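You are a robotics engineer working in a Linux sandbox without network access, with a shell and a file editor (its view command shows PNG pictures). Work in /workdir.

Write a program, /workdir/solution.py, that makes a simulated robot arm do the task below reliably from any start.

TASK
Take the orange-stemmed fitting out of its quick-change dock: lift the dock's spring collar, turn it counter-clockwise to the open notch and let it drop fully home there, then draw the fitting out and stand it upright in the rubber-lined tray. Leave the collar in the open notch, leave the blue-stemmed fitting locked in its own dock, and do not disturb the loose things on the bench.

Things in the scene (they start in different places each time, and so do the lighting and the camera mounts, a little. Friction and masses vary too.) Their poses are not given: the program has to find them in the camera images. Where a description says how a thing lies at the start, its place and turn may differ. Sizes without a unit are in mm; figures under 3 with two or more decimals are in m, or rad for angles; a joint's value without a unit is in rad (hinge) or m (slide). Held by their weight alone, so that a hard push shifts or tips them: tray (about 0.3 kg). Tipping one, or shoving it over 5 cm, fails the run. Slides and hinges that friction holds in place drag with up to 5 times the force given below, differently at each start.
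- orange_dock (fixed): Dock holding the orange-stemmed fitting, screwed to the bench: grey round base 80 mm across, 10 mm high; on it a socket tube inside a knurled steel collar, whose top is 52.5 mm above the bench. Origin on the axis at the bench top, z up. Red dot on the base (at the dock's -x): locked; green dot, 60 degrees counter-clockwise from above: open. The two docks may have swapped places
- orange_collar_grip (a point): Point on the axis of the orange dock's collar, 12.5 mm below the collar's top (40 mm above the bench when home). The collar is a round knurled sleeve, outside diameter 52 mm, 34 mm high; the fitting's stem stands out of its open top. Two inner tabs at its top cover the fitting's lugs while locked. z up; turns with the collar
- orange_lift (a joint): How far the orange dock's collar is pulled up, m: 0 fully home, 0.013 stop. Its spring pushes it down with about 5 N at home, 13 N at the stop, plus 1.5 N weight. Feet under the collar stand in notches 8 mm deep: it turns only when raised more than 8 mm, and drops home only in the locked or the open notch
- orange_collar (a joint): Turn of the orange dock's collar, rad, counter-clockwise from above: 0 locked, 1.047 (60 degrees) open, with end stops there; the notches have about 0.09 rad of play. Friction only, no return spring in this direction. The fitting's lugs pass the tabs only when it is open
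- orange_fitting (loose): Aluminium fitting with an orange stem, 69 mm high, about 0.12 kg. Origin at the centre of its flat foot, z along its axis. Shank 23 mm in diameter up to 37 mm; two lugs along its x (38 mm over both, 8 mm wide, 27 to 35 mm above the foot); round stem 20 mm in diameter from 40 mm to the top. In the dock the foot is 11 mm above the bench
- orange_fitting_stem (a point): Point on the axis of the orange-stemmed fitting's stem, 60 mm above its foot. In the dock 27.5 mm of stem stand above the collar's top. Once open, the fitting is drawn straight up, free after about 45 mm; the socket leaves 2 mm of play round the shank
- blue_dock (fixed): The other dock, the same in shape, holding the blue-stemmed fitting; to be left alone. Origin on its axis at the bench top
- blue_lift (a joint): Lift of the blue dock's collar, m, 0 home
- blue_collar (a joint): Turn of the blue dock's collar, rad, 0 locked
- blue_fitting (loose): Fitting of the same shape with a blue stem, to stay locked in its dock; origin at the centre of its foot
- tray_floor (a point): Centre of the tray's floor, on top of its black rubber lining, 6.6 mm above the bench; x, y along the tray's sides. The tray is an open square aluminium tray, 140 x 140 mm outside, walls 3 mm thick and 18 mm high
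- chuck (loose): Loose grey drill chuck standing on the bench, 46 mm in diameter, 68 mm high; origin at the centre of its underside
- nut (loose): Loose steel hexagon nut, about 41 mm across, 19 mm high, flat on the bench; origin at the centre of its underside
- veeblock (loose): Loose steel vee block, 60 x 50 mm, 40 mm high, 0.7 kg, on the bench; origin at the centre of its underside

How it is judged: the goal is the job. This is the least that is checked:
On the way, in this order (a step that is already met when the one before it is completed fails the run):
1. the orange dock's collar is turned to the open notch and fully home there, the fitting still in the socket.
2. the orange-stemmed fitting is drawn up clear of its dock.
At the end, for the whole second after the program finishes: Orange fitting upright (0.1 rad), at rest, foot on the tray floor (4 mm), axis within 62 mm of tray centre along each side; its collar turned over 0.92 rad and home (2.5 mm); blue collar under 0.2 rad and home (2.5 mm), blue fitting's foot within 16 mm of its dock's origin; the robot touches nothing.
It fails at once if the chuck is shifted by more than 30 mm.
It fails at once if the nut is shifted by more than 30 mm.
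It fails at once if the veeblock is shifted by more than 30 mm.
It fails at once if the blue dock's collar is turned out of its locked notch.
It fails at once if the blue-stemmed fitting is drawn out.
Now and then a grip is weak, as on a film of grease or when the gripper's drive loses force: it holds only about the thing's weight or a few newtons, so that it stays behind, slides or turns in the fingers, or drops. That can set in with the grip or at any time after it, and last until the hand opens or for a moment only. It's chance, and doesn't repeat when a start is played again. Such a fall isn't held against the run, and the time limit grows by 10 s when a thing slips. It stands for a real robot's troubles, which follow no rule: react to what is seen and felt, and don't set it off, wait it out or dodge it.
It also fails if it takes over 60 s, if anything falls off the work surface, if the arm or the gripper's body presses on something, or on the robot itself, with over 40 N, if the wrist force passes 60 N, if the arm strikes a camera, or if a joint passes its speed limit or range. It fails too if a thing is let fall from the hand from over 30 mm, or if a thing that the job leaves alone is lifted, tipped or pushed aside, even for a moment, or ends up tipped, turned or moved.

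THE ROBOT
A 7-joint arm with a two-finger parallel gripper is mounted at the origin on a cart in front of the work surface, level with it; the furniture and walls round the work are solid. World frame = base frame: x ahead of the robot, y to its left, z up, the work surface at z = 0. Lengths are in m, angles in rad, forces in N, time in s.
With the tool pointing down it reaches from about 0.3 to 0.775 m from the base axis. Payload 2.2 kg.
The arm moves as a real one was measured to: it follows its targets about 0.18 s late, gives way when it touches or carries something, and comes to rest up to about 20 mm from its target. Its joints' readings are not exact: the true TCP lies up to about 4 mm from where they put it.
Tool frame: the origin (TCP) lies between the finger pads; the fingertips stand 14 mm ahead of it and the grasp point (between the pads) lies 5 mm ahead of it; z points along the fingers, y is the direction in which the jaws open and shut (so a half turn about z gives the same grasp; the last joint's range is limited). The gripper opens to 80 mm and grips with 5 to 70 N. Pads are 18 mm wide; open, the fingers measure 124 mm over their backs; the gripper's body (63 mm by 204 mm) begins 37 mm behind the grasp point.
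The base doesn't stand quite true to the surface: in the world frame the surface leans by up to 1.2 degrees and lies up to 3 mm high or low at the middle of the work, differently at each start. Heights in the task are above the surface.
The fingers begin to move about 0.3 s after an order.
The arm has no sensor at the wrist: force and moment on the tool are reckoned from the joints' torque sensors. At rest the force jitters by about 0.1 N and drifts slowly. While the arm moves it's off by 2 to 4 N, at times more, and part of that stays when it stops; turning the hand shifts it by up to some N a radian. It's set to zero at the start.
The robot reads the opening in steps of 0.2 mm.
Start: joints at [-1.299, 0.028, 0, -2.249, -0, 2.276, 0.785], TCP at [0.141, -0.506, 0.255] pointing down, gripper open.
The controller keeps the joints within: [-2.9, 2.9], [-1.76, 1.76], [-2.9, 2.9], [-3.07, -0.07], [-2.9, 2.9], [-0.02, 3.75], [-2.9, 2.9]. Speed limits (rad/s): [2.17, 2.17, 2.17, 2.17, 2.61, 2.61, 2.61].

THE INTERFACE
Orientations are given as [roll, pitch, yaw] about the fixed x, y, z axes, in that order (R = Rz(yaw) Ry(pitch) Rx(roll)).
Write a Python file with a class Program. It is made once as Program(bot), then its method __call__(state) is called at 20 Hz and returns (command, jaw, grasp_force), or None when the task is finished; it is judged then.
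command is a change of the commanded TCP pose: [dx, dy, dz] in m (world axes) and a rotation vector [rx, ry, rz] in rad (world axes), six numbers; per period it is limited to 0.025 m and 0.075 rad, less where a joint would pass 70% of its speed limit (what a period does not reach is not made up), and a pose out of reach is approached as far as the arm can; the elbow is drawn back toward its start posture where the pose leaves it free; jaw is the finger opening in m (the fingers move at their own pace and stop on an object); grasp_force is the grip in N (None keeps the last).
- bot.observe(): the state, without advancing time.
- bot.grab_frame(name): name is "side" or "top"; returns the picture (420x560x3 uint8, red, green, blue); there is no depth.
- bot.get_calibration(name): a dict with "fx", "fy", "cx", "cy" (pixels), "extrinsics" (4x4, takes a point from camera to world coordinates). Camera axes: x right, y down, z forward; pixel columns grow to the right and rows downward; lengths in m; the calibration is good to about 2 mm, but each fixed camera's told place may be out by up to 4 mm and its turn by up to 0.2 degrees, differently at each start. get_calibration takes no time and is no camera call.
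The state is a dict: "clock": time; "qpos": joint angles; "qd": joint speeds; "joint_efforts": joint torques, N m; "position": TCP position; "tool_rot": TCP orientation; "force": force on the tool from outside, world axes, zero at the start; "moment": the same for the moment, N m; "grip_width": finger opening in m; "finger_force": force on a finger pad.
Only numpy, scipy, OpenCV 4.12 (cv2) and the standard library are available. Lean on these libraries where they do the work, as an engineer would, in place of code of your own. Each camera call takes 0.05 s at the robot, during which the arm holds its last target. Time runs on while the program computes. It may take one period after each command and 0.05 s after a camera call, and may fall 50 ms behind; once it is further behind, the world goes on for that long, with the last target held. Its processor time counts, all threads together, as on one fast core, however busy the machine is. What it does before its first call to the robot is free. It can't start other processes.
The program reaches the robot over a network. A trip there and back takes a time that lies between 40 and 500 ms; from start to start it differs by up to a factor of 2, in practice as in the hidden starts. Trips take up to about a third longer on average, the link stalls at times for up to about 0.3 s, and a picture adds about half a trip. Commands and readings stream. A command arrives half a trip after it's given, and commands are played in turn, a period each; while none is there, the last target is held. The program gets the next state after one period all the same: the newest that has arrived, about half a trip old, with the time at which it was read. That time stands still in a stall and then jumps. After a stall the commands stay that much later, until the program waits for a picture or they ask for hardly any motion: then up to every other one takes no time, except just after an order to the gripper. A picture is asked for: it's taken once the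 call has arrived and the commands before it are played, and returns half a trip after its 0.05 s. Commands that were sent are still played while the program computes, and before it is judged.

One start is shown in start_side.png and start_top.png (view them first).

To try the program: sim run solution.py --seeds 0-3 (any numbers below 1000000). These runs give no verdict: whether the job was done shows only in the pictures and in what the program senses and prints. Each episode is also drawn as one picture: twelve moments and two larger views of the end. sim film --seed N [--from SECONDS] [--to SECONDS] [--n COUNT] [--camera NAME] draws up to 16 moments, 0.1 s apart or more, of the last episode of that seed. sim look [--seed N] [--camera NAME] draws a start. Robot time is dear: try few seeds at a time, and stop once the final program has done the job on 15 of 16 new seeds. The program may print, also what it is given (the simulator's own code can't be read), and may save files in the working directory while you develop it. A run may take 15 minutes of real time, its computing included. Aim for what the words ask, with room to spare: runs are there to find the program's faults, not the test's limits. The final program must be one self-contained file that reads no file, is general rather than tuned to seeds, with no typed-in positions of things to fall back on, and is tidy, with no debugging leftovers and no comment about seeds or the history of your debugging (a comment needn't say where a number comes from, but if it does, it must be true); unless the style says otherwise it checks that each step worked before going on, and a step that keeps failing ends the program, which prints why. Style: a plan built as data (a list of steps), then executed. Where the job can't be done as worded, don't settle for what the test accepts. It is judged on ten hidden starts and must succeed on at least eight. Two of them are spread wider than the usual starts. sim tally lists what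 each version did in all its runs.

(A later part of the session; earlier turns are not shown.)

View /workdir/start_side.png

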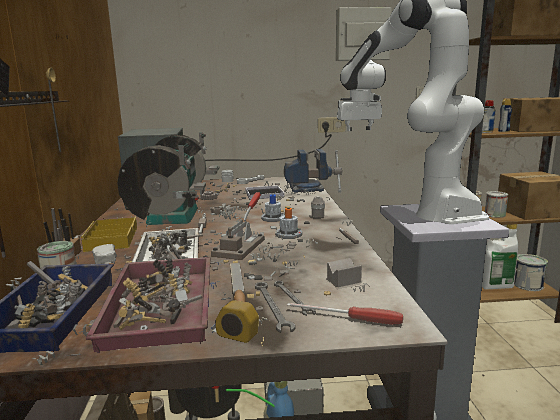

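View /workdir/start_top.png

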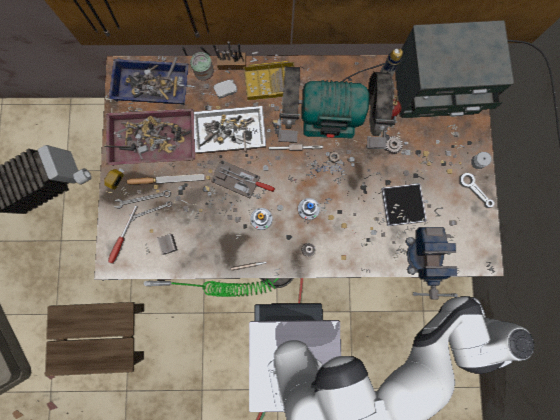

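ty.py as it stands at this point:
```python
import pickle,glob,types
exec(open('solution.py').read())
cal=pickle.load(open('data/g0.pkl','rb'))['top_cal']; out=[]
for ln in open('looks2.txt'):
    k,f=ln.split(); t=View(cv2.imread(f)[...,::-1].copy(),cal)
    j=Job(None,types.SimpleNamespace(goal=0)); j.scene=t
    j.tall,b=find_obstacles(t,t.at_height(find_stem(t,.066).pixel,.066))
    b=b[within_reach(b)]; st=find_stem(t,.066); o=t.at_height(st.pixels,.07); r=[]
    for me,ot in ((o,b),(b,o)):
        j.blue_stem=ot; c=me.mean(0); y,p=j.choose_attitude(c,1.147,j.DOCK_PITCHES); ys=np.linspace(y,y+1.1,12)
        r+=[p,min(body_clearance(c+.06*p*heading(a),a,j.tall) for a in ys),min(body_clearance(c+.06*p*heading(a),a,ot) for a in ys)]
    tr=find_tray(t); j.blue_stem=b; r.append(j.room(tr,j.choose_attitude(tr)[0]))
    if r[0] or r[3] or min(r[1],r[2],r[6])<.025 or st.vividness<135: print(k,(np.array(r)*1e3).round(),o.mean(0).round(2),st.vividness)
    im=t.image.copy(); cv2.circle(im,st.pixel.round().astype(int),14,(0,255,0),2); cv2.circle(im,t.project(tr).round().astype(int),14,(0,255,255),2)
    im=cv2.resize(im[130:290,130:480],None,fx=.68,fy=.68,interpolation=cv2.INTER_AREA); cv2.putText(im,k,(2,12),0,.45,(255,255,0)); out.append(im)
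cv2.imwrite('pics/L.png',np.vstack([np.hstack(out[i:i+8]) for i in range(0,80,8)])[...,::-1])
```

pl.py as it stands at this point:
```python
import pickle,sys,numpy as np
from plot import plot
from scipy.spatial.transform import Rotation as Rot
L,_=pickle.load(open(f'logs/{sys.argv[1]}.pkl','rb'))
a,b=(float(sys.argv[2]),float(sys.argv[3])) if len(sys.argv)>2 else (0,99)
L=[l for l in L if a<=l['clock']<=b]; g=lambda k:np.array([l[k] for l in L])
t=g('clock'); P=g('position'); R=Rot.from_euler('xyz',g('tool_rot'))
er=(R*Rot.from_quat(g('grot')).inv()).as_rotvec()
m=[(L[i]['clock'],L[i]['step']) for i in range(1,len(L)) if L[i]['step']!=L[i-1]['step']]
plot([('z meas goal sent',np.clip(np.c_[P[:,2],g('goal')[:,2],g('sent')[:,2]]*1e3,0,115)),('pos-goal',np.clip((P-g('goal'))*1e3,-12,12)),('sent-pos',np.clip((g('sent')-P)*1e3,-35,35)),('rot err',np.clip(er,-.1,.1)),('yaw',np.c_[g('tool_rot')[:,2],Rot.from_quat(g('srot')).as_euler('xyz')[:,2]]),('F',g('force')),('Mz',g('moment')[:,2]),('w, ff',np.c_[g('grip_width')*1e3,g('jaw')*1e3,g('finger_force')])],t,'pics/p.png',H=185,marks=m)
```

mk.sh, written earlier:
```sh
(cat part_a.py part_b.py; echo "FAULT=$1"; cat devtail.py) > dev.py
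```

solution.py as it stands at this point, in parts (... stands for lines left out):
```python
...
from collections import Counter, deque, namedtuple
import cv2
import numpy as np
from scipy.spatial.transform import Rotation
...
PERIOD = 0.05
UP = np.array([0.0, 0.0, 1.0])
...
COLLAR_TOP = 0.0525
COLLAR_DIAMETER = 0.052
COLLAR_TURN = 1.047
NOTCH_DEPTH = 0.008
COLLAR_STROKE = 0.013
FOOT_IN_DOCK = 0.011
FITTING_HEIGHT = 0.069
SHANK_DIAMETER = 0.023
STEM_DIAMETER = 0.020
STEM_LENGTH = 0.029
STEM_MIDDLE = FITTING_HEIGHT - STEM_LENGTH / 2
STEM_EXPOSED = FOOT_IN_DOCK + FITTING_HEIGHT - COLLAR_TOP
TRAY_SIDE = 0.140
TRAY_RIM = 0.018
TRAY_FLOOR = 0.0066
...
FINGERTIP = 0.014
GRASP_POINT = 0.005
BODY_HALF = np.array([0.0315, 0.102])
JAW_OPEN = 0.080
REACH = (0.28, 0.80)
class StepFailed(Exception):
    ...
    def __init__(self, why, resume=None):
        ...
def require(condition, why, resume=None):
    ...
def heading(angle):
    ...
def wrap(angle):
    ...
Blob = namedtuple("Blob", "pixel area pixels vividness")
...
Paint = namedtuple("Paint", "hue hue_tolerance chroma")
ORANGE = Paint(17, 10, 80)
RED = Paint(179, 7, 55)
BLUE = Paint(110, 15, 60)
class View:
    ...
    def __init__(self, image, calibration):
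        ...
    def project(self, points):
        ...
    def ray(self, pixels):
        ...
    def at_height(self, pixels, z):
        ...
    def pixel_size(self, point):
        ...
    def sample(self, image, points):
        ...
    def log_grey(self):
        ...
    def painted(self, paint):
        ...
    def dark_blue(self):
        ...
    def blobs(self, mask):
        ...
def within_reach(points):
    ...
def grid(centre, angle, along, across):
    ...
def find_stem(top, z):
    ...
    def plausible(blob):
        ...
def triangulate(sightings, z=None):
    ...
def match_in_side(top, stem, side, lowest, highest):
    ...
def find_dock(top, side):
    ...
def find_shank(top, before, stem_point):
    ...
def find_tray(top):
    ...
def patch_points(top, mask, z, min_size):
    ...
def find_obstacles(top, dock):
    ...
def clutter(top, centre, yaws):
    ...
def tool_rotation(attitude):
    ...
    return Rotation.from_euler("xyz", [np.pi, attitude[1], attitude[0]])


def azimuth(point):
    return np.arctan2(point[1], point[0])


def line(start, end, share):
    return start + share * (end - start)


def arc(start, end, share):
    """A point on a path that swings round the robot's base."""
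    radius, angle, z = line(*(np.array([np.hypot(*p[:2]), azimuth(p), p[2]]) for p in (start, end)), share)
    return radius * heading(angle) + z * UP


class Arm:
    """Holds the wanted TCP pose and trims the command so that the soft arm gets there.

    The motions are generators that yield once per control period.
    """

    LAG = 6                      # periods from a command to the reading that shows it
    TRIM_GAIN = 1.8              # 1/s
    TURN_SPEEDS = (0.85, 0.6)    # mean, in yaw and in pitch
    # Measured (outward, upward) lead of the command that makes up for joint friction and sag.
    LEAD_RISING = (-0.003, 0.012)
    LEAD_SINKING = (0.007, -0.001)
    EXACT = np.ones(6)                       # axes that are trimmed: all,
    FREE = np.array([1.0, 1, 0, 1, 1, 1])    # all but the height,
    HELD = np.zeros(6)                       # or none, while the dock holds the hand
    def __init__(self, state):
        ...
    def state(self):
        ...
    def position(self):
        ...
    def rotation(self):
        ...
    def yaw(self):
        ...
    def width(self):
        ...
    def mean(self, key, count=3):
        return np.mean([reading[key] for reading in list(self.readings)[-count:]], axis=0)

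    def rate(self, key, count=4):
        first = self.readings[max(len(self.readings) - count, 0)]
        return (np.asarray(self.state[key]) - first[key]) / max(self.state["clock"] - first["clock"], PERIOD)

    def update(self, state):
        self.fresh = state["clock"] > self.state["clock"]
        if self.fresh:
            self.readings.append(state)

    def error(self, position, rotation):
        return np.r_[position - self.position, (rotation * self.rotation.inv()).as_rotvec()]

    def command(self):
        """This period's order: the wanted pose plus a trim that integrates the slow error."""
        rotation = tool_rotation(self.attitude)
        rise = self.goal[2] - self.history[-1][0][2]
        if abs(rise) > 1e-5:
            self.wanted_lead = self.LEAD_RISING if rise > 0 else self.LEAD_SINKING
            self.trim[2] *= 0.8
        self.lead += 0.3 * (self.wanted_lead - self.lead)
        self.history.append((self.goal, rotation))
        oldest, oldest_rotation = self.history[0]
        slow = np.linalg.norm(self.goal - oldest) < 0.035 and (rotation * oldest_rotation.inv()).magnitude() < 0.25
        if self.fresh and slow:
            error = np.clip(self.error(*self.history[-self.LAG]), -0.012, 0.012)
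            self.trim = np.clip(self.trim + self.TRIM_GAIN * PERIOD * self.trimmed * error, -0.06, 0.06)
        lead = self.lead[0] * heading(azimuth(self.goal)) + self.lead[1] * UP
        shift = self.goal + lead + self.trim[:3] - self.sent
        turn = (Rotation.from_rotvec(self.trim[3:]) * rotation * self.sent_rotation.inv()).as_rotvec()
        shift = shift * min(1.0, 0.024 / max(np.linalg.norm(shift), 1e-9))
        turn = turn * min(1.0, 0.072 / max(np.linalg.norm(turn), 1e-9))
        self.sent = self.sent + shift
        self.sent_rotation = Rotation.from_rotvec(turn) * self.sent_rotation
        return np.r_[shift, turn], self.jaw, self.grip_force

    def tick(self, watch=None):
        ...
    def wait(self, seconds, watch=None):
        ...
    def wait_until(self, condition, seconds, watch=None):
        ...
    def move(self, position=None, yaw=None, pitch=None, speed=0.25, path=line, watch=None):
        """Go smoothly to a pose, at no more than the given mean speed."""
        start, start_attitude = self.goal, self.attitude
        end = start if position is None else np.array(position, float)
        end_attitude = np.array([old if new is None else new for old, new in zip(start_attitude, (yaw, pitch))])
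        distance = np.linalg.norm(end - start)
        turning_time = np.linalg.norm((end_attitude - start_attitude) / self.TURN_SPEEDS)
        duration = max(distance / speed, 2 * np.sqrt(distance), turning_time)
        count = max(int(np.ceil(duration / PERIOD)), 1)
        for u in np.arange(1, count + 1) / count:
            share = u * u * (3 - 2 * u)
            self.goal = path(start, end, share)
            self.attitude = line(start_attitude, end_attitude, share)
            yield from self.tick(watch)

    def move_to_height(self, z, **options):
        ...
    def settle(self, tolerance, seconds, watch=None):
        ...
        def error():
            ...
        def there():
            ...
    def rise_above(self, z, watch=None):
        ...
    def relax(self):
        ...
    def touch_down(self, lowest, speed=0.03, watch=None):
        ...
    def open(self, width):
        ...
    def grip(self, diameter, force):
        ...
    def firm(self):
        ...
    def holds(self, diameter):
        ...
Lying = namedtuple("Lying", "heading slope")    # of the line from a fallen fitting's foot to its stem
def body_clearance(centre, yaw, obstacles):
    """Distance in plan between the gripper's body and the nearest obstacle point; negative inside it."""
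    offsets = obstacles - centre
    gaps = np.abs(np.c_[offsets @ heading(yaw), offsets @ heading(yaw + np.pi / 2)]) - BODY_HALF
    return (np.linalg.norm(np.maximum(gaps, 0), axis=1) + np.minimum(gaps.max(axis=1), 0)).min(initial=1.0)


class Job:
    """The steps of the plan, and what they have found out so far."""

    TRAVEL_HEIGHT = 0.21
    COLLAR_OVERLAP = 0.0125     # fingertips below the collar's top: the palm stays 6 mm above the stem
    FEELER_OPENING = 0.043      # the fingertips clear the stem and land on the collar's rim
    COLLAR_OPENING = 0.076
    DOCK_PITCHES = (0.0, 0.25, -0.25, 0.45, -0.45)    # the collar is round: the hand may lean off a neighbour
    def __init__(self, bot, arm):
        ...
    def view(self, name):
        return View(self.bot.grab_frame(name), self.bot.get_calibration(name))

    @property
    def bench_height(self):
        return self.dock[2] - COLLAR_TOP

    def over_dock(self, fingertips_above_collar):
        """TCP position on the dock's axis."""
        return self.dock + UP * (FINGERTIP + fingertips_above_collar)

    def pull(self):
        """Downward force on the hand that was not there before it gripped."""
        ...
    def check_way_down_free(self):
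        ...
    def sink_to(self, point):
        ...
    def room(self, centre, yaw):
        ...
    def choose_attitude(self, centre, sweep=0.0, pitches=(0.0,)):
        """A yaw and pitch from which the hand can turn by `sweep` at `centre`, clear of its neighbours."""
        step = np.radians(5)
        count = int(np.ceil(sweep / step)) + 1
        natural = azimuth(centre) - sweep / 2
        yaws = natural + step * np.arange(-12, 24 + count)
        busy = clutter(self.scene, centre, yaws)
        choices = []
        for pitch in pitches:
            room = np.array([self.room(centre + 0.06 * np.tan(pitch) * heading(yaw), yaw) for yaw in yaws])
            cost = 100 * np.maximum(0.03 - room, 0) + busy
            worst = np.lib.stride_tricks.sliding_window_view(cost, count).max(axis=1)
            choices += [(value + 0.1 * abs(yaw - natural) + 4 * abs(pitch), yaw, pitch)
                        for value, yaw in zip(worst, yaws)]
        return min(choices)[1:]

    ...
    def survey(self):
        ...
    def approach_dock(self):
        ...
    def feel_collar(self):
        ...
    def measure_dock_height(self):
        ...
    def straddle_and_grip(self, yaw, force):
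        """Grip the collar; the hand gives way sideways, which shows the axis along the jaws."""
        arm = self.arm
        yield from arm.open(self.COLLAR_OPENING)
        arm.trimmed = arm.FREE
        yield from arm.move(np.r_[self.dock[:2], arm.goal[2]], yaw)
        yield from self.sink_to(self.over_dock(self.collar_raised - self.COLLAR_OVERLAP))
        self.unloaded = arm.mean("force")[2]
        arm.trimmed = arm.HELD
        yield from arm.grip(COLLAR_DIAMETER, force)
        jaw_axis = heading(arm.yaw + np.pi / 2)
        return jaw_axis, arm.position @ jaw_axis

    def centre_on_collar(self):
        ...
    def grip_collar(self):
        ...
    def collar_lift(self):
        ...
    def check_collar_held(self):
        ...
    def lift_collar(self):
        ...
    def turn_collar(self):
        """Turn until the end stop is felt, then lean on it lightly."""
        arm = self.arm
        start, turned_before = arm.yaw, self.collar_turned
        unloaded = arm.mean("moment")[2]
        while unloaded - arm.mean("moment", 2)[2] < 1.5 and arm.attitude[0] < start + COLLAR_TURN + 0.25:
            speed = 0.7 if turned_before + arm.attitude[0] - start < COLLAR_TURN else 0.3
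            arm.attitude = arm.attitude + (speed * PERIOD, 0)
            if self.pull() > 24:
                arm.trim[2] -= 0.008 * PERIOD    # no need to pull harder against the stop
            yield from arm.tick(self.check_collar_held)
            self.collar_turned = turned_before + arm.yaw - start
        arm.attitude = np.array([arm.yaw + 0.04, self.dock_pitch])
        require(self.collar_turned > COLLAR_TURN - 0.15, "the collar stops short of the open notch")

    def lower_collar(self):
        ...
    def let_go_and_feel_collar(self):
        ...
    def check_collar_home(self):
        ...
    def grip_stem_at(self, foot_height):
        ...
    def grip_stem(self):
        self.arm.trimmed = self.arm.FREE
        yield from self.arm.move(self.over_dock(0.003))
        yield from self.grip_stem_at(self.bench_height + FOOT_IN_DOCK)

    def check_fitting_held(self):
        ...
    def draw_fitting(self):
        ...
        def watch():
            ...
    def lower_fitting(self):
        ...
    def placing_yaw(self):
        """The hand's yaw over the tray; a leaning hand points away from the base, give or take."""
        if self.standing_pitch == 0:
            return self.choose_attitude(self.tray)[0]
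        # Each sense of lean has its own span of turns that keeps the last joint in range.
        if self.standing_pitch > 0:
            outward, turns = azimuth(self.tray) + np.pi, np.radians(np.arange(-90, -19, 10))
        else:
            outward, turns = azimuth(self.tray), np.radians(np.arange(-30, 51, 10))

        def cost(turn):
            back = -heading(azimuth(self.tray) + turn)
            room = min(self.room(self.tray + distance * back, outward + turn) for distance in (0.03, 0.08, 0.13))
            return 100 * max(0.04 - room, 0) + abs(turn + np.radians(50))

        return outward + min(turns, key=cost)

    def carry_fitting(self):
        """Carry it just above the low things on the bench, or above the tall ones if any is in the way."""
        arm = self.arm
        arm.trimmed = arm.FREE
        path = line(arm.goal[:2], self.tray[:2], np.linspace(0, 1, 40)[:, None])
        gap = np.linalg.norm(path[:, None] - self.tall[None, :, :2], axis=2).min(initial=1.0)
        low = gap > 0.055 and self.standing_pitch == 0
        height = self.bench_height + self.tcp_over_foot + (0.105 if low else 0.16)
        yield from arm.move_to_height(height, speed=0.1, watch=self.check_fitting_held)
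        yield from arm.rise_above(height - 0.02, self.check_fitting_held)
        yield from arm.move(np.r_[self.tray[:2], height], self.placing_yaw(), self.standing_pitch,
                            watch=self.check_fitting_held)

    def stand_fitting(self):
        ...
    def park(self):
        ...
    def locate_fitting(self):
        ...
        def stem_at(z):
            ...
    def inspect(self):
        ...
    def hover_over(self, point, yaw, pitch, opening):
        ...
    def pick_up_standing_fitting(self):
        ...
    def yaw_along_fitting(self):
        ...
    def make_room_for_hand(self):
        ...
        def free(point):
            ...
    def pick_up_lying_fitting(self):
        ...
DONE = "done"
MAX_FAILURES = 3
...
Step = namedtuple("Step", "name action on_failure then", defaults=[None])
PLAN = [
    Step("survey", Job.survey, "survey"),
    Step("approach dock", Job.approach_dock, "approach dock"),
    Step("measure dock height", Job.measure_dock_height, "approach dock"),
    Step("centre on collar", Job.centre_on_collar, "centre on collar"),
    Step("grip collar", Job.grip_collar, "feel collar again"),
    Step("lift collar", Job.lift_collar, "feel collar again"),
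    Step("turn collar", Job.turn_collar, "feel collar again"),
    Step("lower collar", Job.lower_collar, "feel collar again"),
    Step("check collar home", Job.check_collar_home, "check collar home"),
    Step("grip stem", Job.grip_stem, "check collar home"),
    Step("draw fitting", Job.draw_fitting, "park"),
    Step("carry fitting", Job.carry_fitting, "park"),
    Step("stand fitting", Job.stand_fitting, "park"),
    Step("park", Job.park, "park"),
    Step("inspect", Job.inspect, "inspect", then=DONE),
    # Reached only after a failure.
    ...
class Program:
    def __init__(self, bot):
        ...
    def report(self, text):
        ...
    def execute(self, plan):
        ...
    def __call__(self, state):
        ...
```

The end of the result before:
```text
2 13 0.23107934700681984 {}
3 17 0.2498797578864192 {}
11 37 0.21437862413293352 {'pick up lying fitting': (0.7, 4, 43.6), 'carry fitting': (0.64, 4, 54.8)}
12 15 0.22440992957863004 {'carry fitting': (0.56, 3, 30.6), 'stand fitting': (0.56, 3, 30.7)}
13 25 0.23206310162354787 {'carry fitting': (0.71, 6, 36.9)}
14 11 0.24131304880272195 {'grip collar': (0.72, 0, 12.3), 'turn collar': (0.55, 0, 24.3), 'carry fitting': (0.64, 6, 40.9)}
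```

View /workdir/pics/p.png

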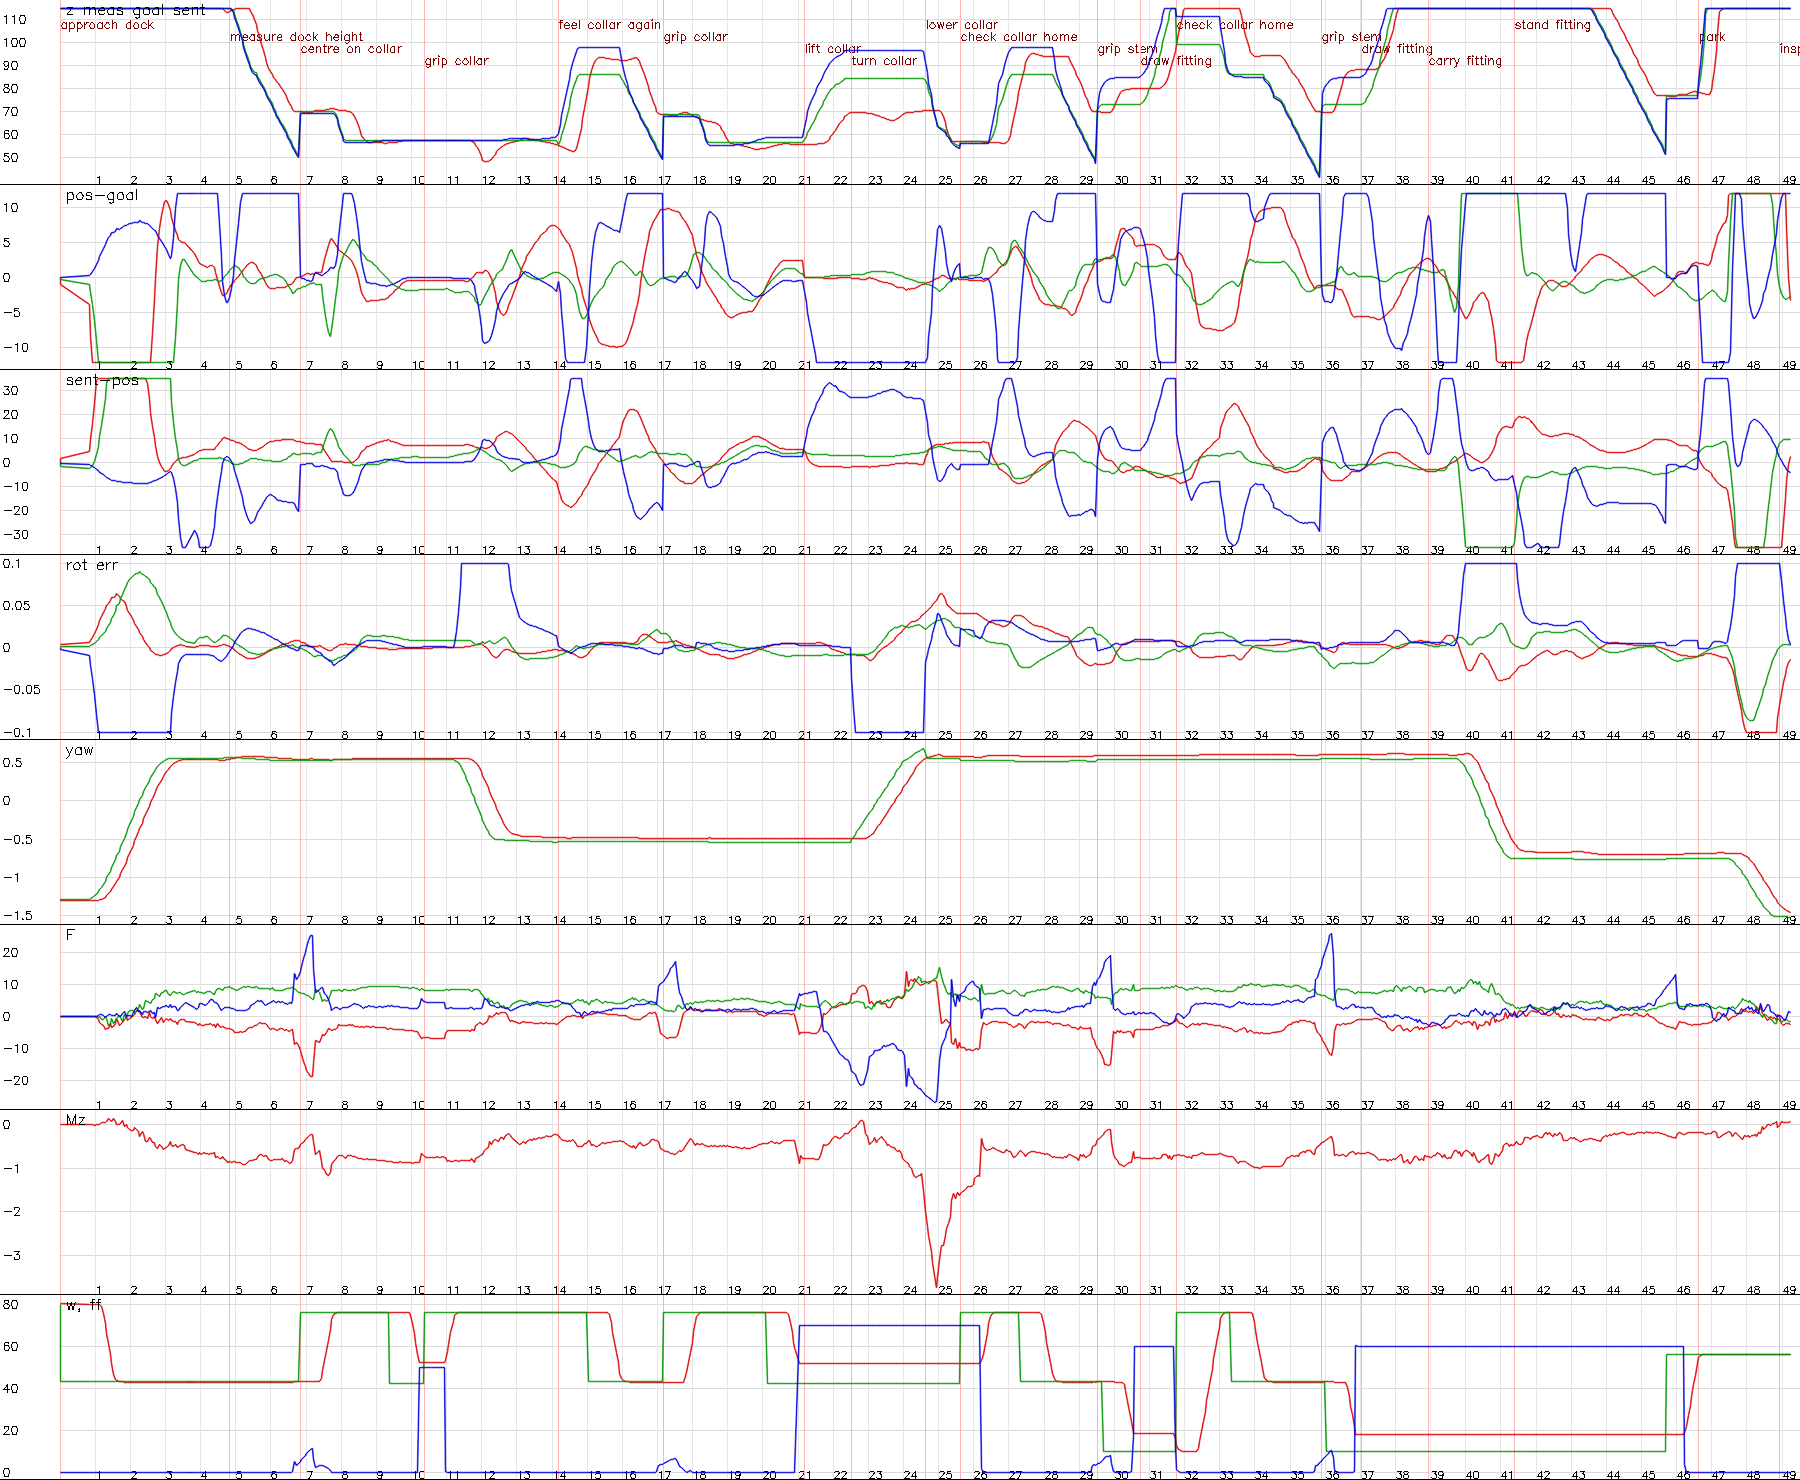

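```bash
cd /workdir; python3 - <<'E'
s=open('part_b.py').read()
def rep(a,b,n=1):
    global s
    assert s.count(a)==n,(a,s.count(a)); s=s.replace(a,b)
a=s.index("    def command(self)"); b=s.index("    def tick(")
s=s[:a]+'''    def update_trim(self, rotation):
        """Integrate the pose error while the wanted pose moves slowly or not at all."""
        oldest, oldest_rotation = self.history[0]
        slow = np.linalg.norm(self.goal - oldest) < 0.035 and (rotation * oldest_rotation.inv()).magnitude() < 0.25
        if self.fresh and slow:
            error = np.clip(self.error(*self.history[-self.LAG]), -0.012, 0.012)
            self.trim = np.clip(self.trim + self.TRIM_GAIN * PERIOD * self.trimmed * error, -0.06, 0.06)

    def command(self):
        """This period's order: the wanted pose, plus the lead and the trim."""
        rotation = tool_rotation(self.attitude)
        last, last_rotation = self.history[-1]
        self.history.append((self.goal, rotation))
        rise = self.goal[2] - last[2]
        if abs(rise) > 1e-5:
            self.wanted_lead = self.LEAD_RISING if rise > 0 else self.LEAD_SINKING
            self.trim[2] *= 0.8
        self.lead += 0.3 * (self.wanted_lead - self.lead)
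        self.update_trim(rotation)
        lead = self.lead[0] * heading(azimuth(self.goal)) + self.lead[1] * UP
        shift = self.goal + lead + self.trim[:3] - self.sent
        turn = (Rotation.from_rotvec(self.trim[3:]) * rotation * self.sent_rotation.inv()).as_rotvec()
        # Jumps are spread over several periods: the robot drops what it cannot do in one.
        shift = limited(shift, min(0.024, 0.007 + np.linalg.norm(self.goal - last)))
        turn = limited(turn, min(0.072, 0.03 + (rotation * last_rotation.inv()).magnitude()))
        self.sent = self.sent + shift
        self.sent_rotation = Rotation.from_rotvec(turn) * self.sent_rotation
        return np.r_[shift, turn], self.jaw, self.grip_force

'''+s[b:]
rep('''def line(start''','''def limited(vector, length):
    return vector * min(1.0, length / max(np.linalg.norm(vector), 1e-9))


def turn_rate(upright_rate, pitch):
    """A leaning hand must yaw more slowly, as the whole arm has to move for it."""
    return upright_rate / (1 + 1.2 * min(abs(pitch), 0.5))


def line(start''')
rep("    TURN_SPEEDS = (0.85, 0.6)    # mean, in yaw and in pitch\n","    MOMENT_ARM = 0.23            # measured: the moment is given about a point this far behind the TCP\n")
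rep("        turning_time = np.linalg.norm((end_attitude - start_attitude) / self.TURN_SPEEDS)\n","        rates = turn_rate(0.85, min(start_attitude[1], end_attitude[1], key=abs)), 0.6\n        turning_time = np.linalg.norm((end_attitude - start_attitude) / rates)\n")
rep('''    def update(self''','''    def twist(self):
        """Moment on the tool about the vertical through the TCP."""
        lever = self.rotation.apply(UP) * self.MOMENT_ARM
        return (self.mean("moment", 2) - np.cross(lever, self.mean("force", 2)))[2]

    def update(self''')
rep('unloaded = arm.mean("moment")[2]','unloaded = arm.twist()')
rep('unloaded - arm.mean("moment", 2)[2] < 1.5','unloaded - arm.twist() < 1.5')
rep("speed = 0.7 if turned_before + arm.attitude[0] - start < COLLAR_TURN else 0.3","near_stop = turned_before + arm.attitude[0] - start > COLLAR_TURN\n            speed = 0.3 if near_stop else turn_rate(0.7, self.dock_pitch)")
rep("cost = 100 * np.maximum(0.03 - room, 0) + busy","cost = 100 * np.maximum(0.016 - room, 0) + 30 * np.maximum(0.035 - room, 0) + busy")
rep("    DOCK_PITCHES = (0.0, 0.25, -0.25, 0.45, -0.45)    # the collar is round: the hand may lean off a neighbour","    DOCK_PITCHES = np.arange(-3, 4) * 0.15    # the collar is round: the hand may lean off a neighbour")
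rep('''        yield from arm.move(np.r_[self.dock[:2], arm.goal[2]], yaw)
''','''        if self.dock_pitch and abs(yaw - arm.attitude[0]) > 0.1:    # a leaning hand strays as it turns
            yield from arm.move(self.over_dock(self.collar_raised + 0.012), speed=0.05)
            yield from arm.move(yaw=yaw)
            yield from arm.settle(0.003, 1.5)
        yield from arm.move(np.r_[self.dock[:2], arm.goal[2]], yaw)
''')
rep('''        self.arm.trimmed = self.arm.FREE
        yield from self.arm.move(self.over_dock(0.003))
''','''        yield from self.arm.move_to_height(self.arm.goal[2] + 0.001)    # just off the collar's top
''')
rep('''        if self.standing_pitch == 0:
            return self.choose_attitude(self.tray)[0]
''','''        if not self.leans_far:
            return self.choose_attitude(self.tray, pitches=[self.standing_pitch])[0]
''')
rep('a leaning hand points away','one that leans far points away')
rep("gap > 0.055 and self.standing_pitch == 0","gap > 0.055 and not self.leans_far")
rep('''    def over_dock(''','''    @property
    def leans_far(self):
        return abs(self.standing_pitch) > self.DOCK_PITCHES.max() + 0.01

    def over_dock(''')
open('part_b.py','w').write(s)
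E
cat part_a.py part_b.py > solution.py; python3 ty.py; sh mk.sh None; sim run dev.py --seeds 157; sim run dev.py --seeds 103; python3 pl.py 15
```

View /workdir/pics/p.png

```text
103 [-150.   18.  193.    0.  115.  184.  143.] [0.59 0.03 0.07] 169.5
117 [-150.   16.  125.    0.  128.  141.   54.] [0.54 0.08 0.07] 215.0
127 [  0.  30.  16.   0.  37.  28. 147.] [0.46 0.09 0.07] 166.0
130 [ 0. 40. 24.  0. 71. 22. 37.] [0.51 0.07 0.07] 147.5
150 [   0.  140.  206. -450.   14.  197.   94.] [0.36 0.34 0.07] 156.75
157 [-450.   18.   66.    0.   71.   74.   44.] [0.58 0.06 0.07] 180.0
162 [  0.  15. 134.   0. 128. 132.  47.] [0.53 0.03 0.07] 175.0
163 [   0.   49.   47. -150.   19.   48.   55.] [0.48 0.16 0.07] 174.5
164 [ 0. 33. 17.  0. 37. 20. 79.] [0.49 0.13 0.07] 179.5
167 [  0.  87. 177. 150.  20. 207.  92.] [0.52 0.3  0.07] 185.5
176 [-150.   24.   82.    0.   48.   80.   29.] [0.53 0.07 0.07] 164.25
seed 157: ran (40.97 s, 0.45 s of it while the program computed)
  peaks (forces smoothed over 0.04 s; joint_speed as a share of its limit): {'wrist_N': 25.65, 'joint_speed': 0.36}
  printed:
    /workdir/logs/15.pkl
     39.4 s  done: the collar is home in the open notch and the fitting stands in the tray
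    approach dock 0.0 | measure dock height 5.7 | centre on collar 7.6 | grip collar 10.4 | lift collar 15.7 | turn collar 17.5 | lower collar 20.6 | check collar home 21.7 | grip stem 24.8 | draw fitting 25.7 | carry fitting 27.4 | stand fitting 31.9 | park 36.8 | inspect 39.1
    dock [0.5912 0.0411 0.053 ] seen [0.5923 0.0343 0.0662] tray [ 0.531 -0.297  0.007] raised 0.0003 turned 1.106 yaw 0.71 stem [ 0.52335451 -0.30284399  0.06156107]
seed 157 drawn, picture: /workdir/pics/film_23_157.png
1 run
seed 103: ran (48.71 s, 0.49 s of it while the program computed)
  peaks (forces smoothed over 0.04 s; joint_speed as a share of its limit): {'wrist_N': 22.25, 'joint_speed': 0.34}
  printed:
    /workdir/logs/16.pkl
     12.4 s  'centre on collar' failed: the hand strikes something on its way down; going on with 'centre on collar'
     14.8 s  'centre on collar' failed: the fingers do not get to their place; going on with 'centre on collar'
     16.4 s  'centre on collar' failed: the fingers do not get to their place; going on with 'centre on collar'
     47.0 s  done: the collar is home in the open notch and the fitting stands in the tray
    approach dock 0.0 | measure dock height 7.5 | centre on collar 9.7 | grip collar 19.0 | lift collar 24.4 | turn collar 26.2 | lower collar 28.7 | check collar home 29.8 | grip stem 33.2 | draw fitting 34.2 | carry fitting 35.9 | stand fitting 39.1 | park 44.1 | inspect 46.7
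    dock [0.6085 0.0176 0.0504] seen [0.6098 0.0266 0.0662] tray [ 0.62  -0.274  0.007] raised -0.0002 turned 1.086 yaw 1.13 stem [ 0.62121789 -0.27644804  0.05900694]
seed 103 drawn, picture: /workdir/pics/film_24_103.png
1 run
```

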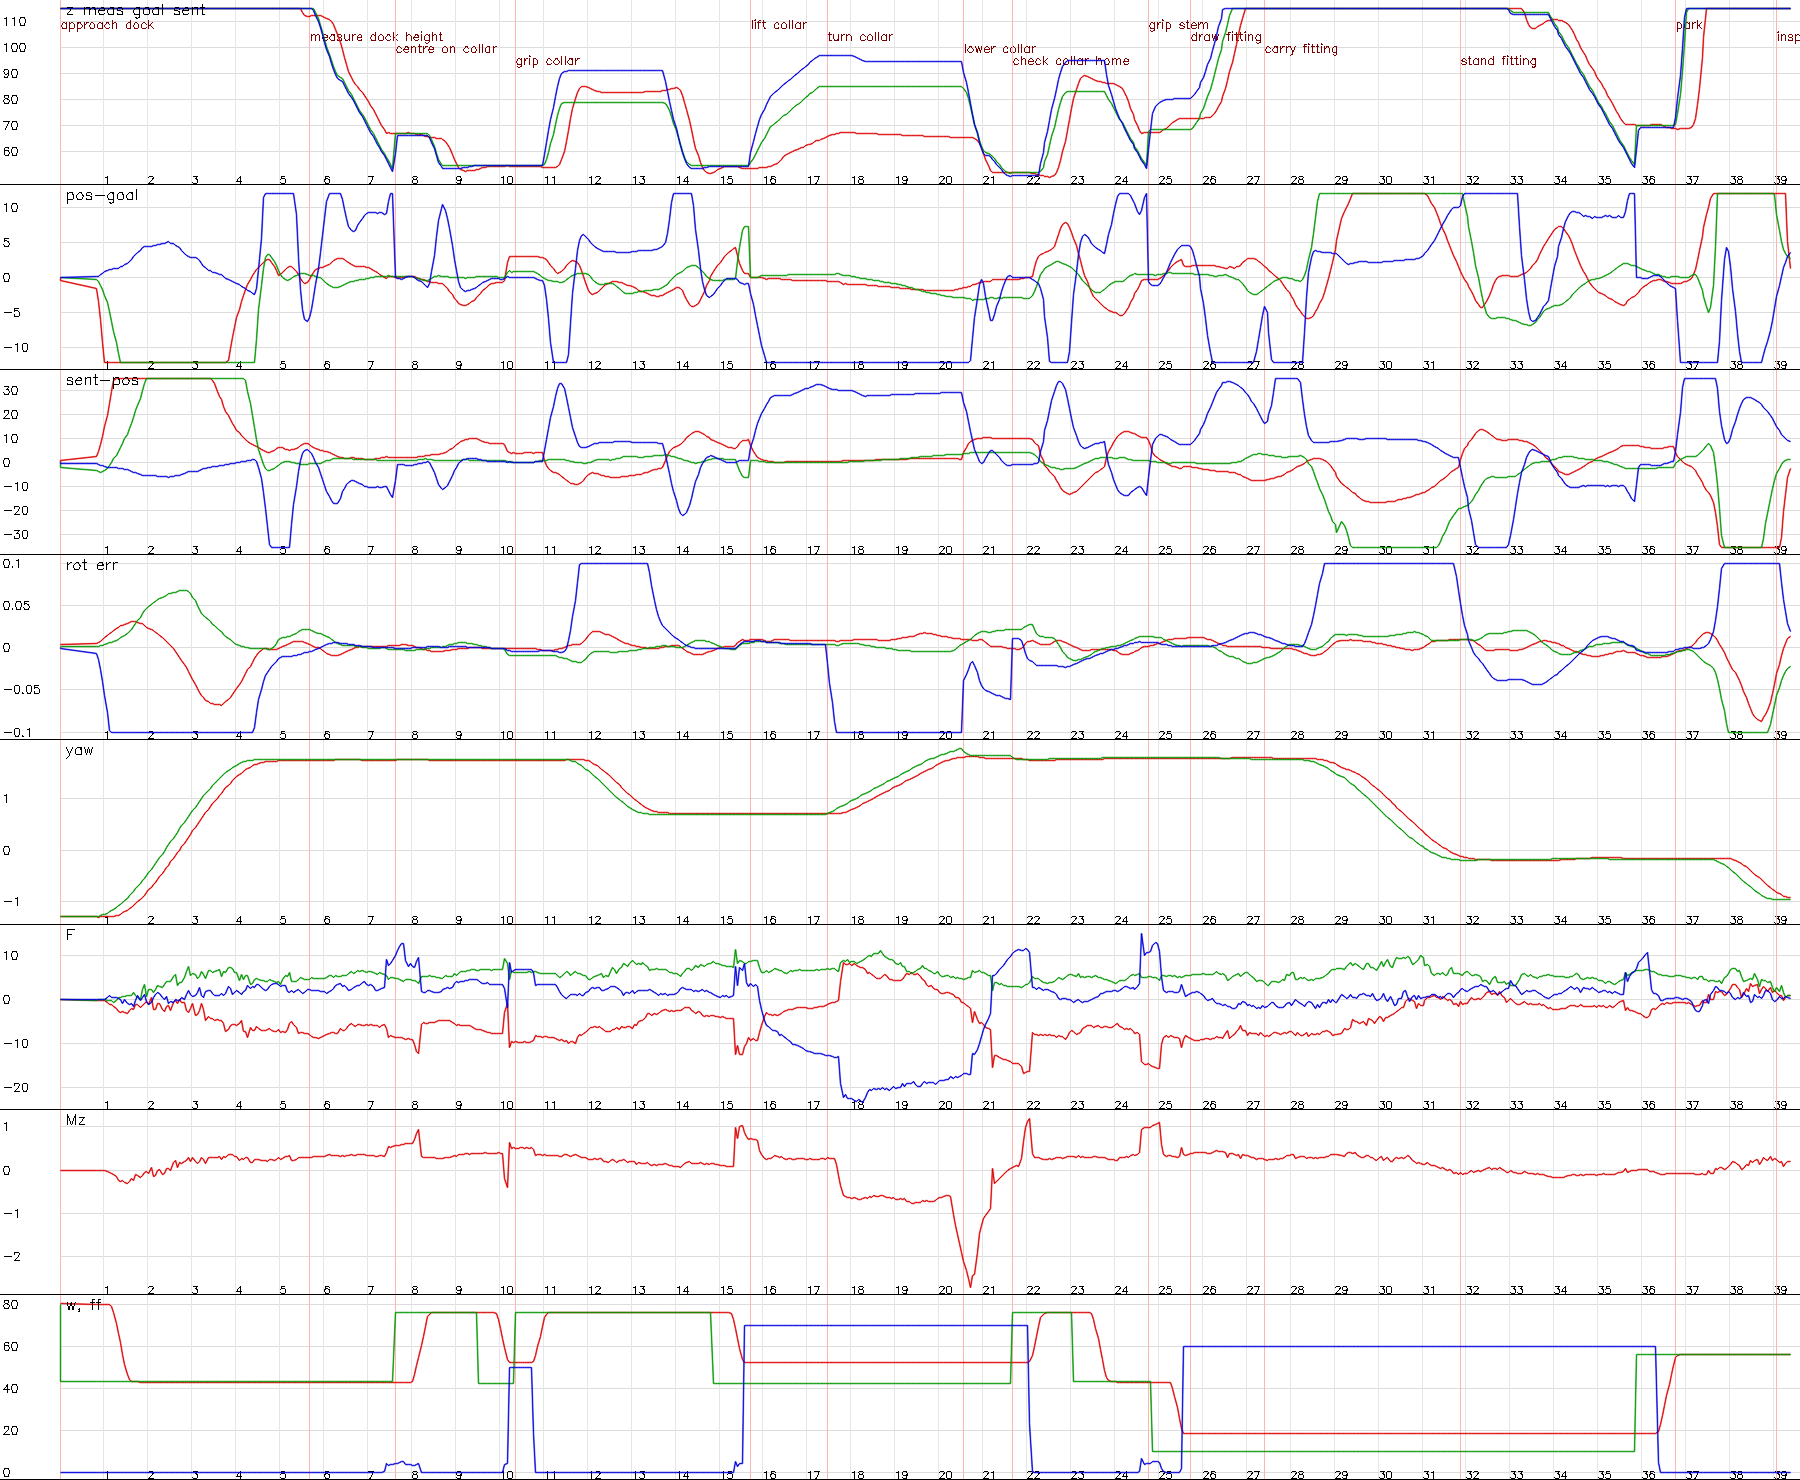

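```bash
cd /workdir; python3 pl.py 16 3 27; python3 - <<'E'
import pickle,numpy as np
np.set_printoptions(precision=4,suppress=True,linewidth=200)
L,_=pickle.load(open(f'/workdir/logs/16.pkl','rb'))
for l in L[::5]:
    if 8.5<l['clock']<20: print(round(l['clock'],1),l['position'],l['goal'],l['force'].round(1),l['moment'].round(1),round(l['grip_width'],4),round(l['finger_force'],1))
E
```

View /workdir/pics/p.png

```text
8.7 [0.6014 0.0267 0.0878] [0.6098 0.0266 0.075 ] [-5.6 -0.7 -0.1] [-0.3  0.9  0.9] 0.0429 0.0
8.9 [0.6006 0.0264 0.0817] [0.6098 0.0266 0.0675] [-4.6 -1.1  0.2] [-0.4  0.7  0.7] 0.0429 0.0
9.2 [0.6011 0.0263 0.0747] [0.6098 0.0266 0.06  ] [-4.9 -0.7  0.8] [-0.2  0.7  0.8] 0.0429 0.0
9.4 [0.6047 0.0263 0.0674] [0.6098 0.0266 0.0525] [-6.5  0.3 -0.2] [-0.2  1.   1.1] 0.0429 0.0
9.7 [0.6076 0.0262 0.0644] [0.6098 0.0266 0.045 ] [-12.6   0.9   7.9] [-0.2  2.7  1.3] 0.0431 4.7
9.9 [0.6076 0.0262 0.0643] [0.6098 0.0266 0.0644] [-14.2   0.5  10.4] [-0.2  3.2  1.3] 0.0431 5.7
10.2 [0.6079 0.0262 0.0644] [0.6098 0.0266 0.0644] [-15.8   0.1   9.9] [-0.3  3.4  1.4] 0.0431 5.4
10.4 [0.6142 0.0268 0.0651] [0.6098 0.0266 0.0644] [-7.2  1.8  0.4] [-0.   1.3  1.3] 0.0499 0.8
10.7 [0.6191 0.0292 0.0655] [0.6098 0.0266 0.0644] [-6.6  1.  -0. ] [-0.3  1.2  1.2] 0.0735 0.7
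10.9 [0.6195 0.0293 0.0655] [0.6098 0.0266 0.0544] [-6.7  1.4  0.3] [-0.2  1.2  1.2] 0.076 0.9
11.2 [0.6194 0.0293 0.0654] [0.6098 0.0266 0.0519] [-6.9  1.7  1.2] [-0.1  1.3  1.2] 0.076 1.2
11.4 [0.6192 0.0292 0.0647] [0.6098 0.0266 0.0519] [-6.1  2.5  6.9] [0.2 1.3 1.2] 0.076 3.9
11.7 [0.6191 0.0291 0.0646] [0.6098 0.0266 0.0519] [-6.   2.9  7.9] [0.2 1.3 1.2] 0.076 4.3
11.9 [0.619  0.029  0.0645] [0.6098 0.0266 0.0519] [-5.3  3.3  9.6] [0.3 1.2 1.2] 0.076 5.1
12.2 [0.6187 0.0289 0.0643] [0.6098 0.0266 0.0519] [-3.8  3.5 10.4] [0.4 0.9 1.1] 0.076 5.5
12.4 [0.6184 0.0288 0.0641] [0.6098 0.0266 0.0519] [-1.7  4.2 12.9] [0.6 0.6 1. ] 0.0758 6.6
12.7 [0.618  0.0288 0.0638] [0.6098 0.0266 0.0519] [-0.3  4.8 15.1] [0.7 0.4 1. ] 0.0758 7.8
12.9 [0.6177 0.0287 0.0637] [0.6098 0.0266 0.0519] [ 1.4  5.  15.9] [0.7 0.1 1. ] 0.0758 8.2
13.2 [0.6174 0.0287 0.0637] [0.6098 0.0266 0.0519] [ 3.5  5.8 15.3] [ 0.9 -0.4  0.9] 0.0758 7.9
13.4 [0.617  0.0286 0.0638] [0.6098 0.0266 0.0519] [ 4.9  5.9 15.2] [ 0.9 -0.7  0.9] 0.0758 7.7
13.7 [0.6143 0.0274 0.0633] [0.6098 0.0266 0.0519] [ 5.7  5.7 15.5] [ 0.8 -0.8  0.7] 0.0758 7.9
13.9 [0.5933 0.017  0.0468] [0.6098 0.0266 0.0519] [-1.2  0.4 11.1] [ 0.1 -0.1  0.7] 0.076 1.9
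14.2 [0.5933 0.0169 0.0467] [0.6098 0.0266 0.0519] [-1.3  1.  12.3] [0.3 0.  0.8] 0.076 2.1
14.4 [0.5933 0.017  0.0467] [0.6098 0.0266 0.0519] [-2.4  0.  12.2] [0.1 0.2 0.8] 0.076 1.6
14.7 [0.5934 0.0172 0.0467] [0.6098 0.0266 0.0519] [-3.6 -1.8 12.3] [-0.3  0.4  0.8] 0.076 0.8
14.9 [0.5935 0.0188 0.047 ] [0.6098 0.0266 0.0519] [-7.1 -3.4 12.4] [-0.6  1.2  0.9] 0.076 0.0
15.2 [0.594  0.0226 0.0474] [0.6098 0.0266 0.0519] [-6.5 -3.9  6.7] [-1.   1.1  0.9] 0.076 0.0
15.4 [0.5958 0.0264 0.0475] [0.6098 0.0266 0.0519] [-8.3 -3.9  5.6] [-1.1  1.4  1.1] 0.076 0.0
15.7 [0.6002 0.0294 0.0474] [0.6098 0.0266 0.0519] [-7.8 -2.7  5.3] [-0.8  1.4  1. ] 0.076 0.0
15.9 [0.6049 0.0307 0.0474] [0.6098 0.0266 0.0519] [-7.2 -2.6  3.9] [-0.8  1.3  0.9] 0.076 0.0
16.2 [0.6099 0.0307 0.0473] [0.6098 0.0266 0.0519] [-7.1 -1.6  3.1] [-0.7  1.2  1. ] 0.076 0.0
16.4 [0.6126 0.0307 0.0473] [0.6098 0.0266 0.0519] [-7.  -1.8  2.5] [-0.6  1.2  1. ] 0.076 0.0
16.7 [0.6132 0.0308 0.0474] [0.6098 0.0266 0.0519] [-6.9 -1.8  1.9] [-0.6  1.2  1. ] 0.076 0.0
16.9 [0.6132 0.0303 0.0473] [0.6098 0.0266 0.0519] [-6.6 -1.3  1.5] [-0.5  1.1  1. ] 0.076 0.0
17.2 [0.6131 0.0288 0.0472] [0.6098 0.0266 0.0519] [-5.8 -1.   1.5] [-0.5  1.   0.9] 0.076 0.0
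17.4 [0.6129 0.0273 0.047 ] [0.6098 0.0266 0.0519] [-5.  -0.2  1.6] [-0.3  0.8  0.8] 0.076 0.0
17.7 [0.6127 0.0263 0.047 ] [0.6098 0.0266 0.0519] [-5.3  0.1  1.1] [-0.3  0.9  0.9] 0.076 0.0
17.9 [0.6122 0.0257 0.0471] [0.6098 0.0266 0.0519] [-4.9  0.6  0. ] [-0.2  0.8  0.8] 0.076 0.0
18.1 [0.6119 0.0257 0.0475] [0.6098 0.0266 0.0519] [-4.5  0.4 -0.7] [-0.3  0.7  0.8] 0.076 0.0
18.4 [0.6122 0.0257 0.0493] [0.6098 0.0266 0.0519] [-4.5 -0.6 -0.9] [-0.5  0.8  0.7] 0.076 0.0
18.7 [0.6107 0.0244 0.0498] [0.6098 0.0266 0.0519] [-7.4 -1.9 -2.5] [-0.7  1.2  0.8] 0.0636 1.6
18.9 [0.6063 0.0209 0.0495] [0.6098 0.0266 0.0519] [-5.  -1.2 -1.8] [-0.5  0.5  0.7] 0.0518 49.9
19.2 [0.6063 0.0209 0.0495] [0.6098 0.0266 0.0519] [-4.9 -1.  -2.1] [-0.4  0.5  0.7] 0.0518 49.9
19.4 [0.6063 0.0209 0.0496] [0.6098 0.0266 0.0519] [-4.5  0.2  0.1] [-0.2  0.6  0.7] 0.0545 0.0
19.7 [0.6069 0.0214 0.0508] [0.6097 0.0265 0.0525] [-4.5 -0.2 -0.7] [-0.4  0.7  0.7] 0.0749 0.0
19.9 [0.6071 0.0215 0.0513] [0.6069 0.0246 0.0658] [-4.7 -0.3 -1.4] [-0.5  0.8  0.7] 0.076 0.0
```

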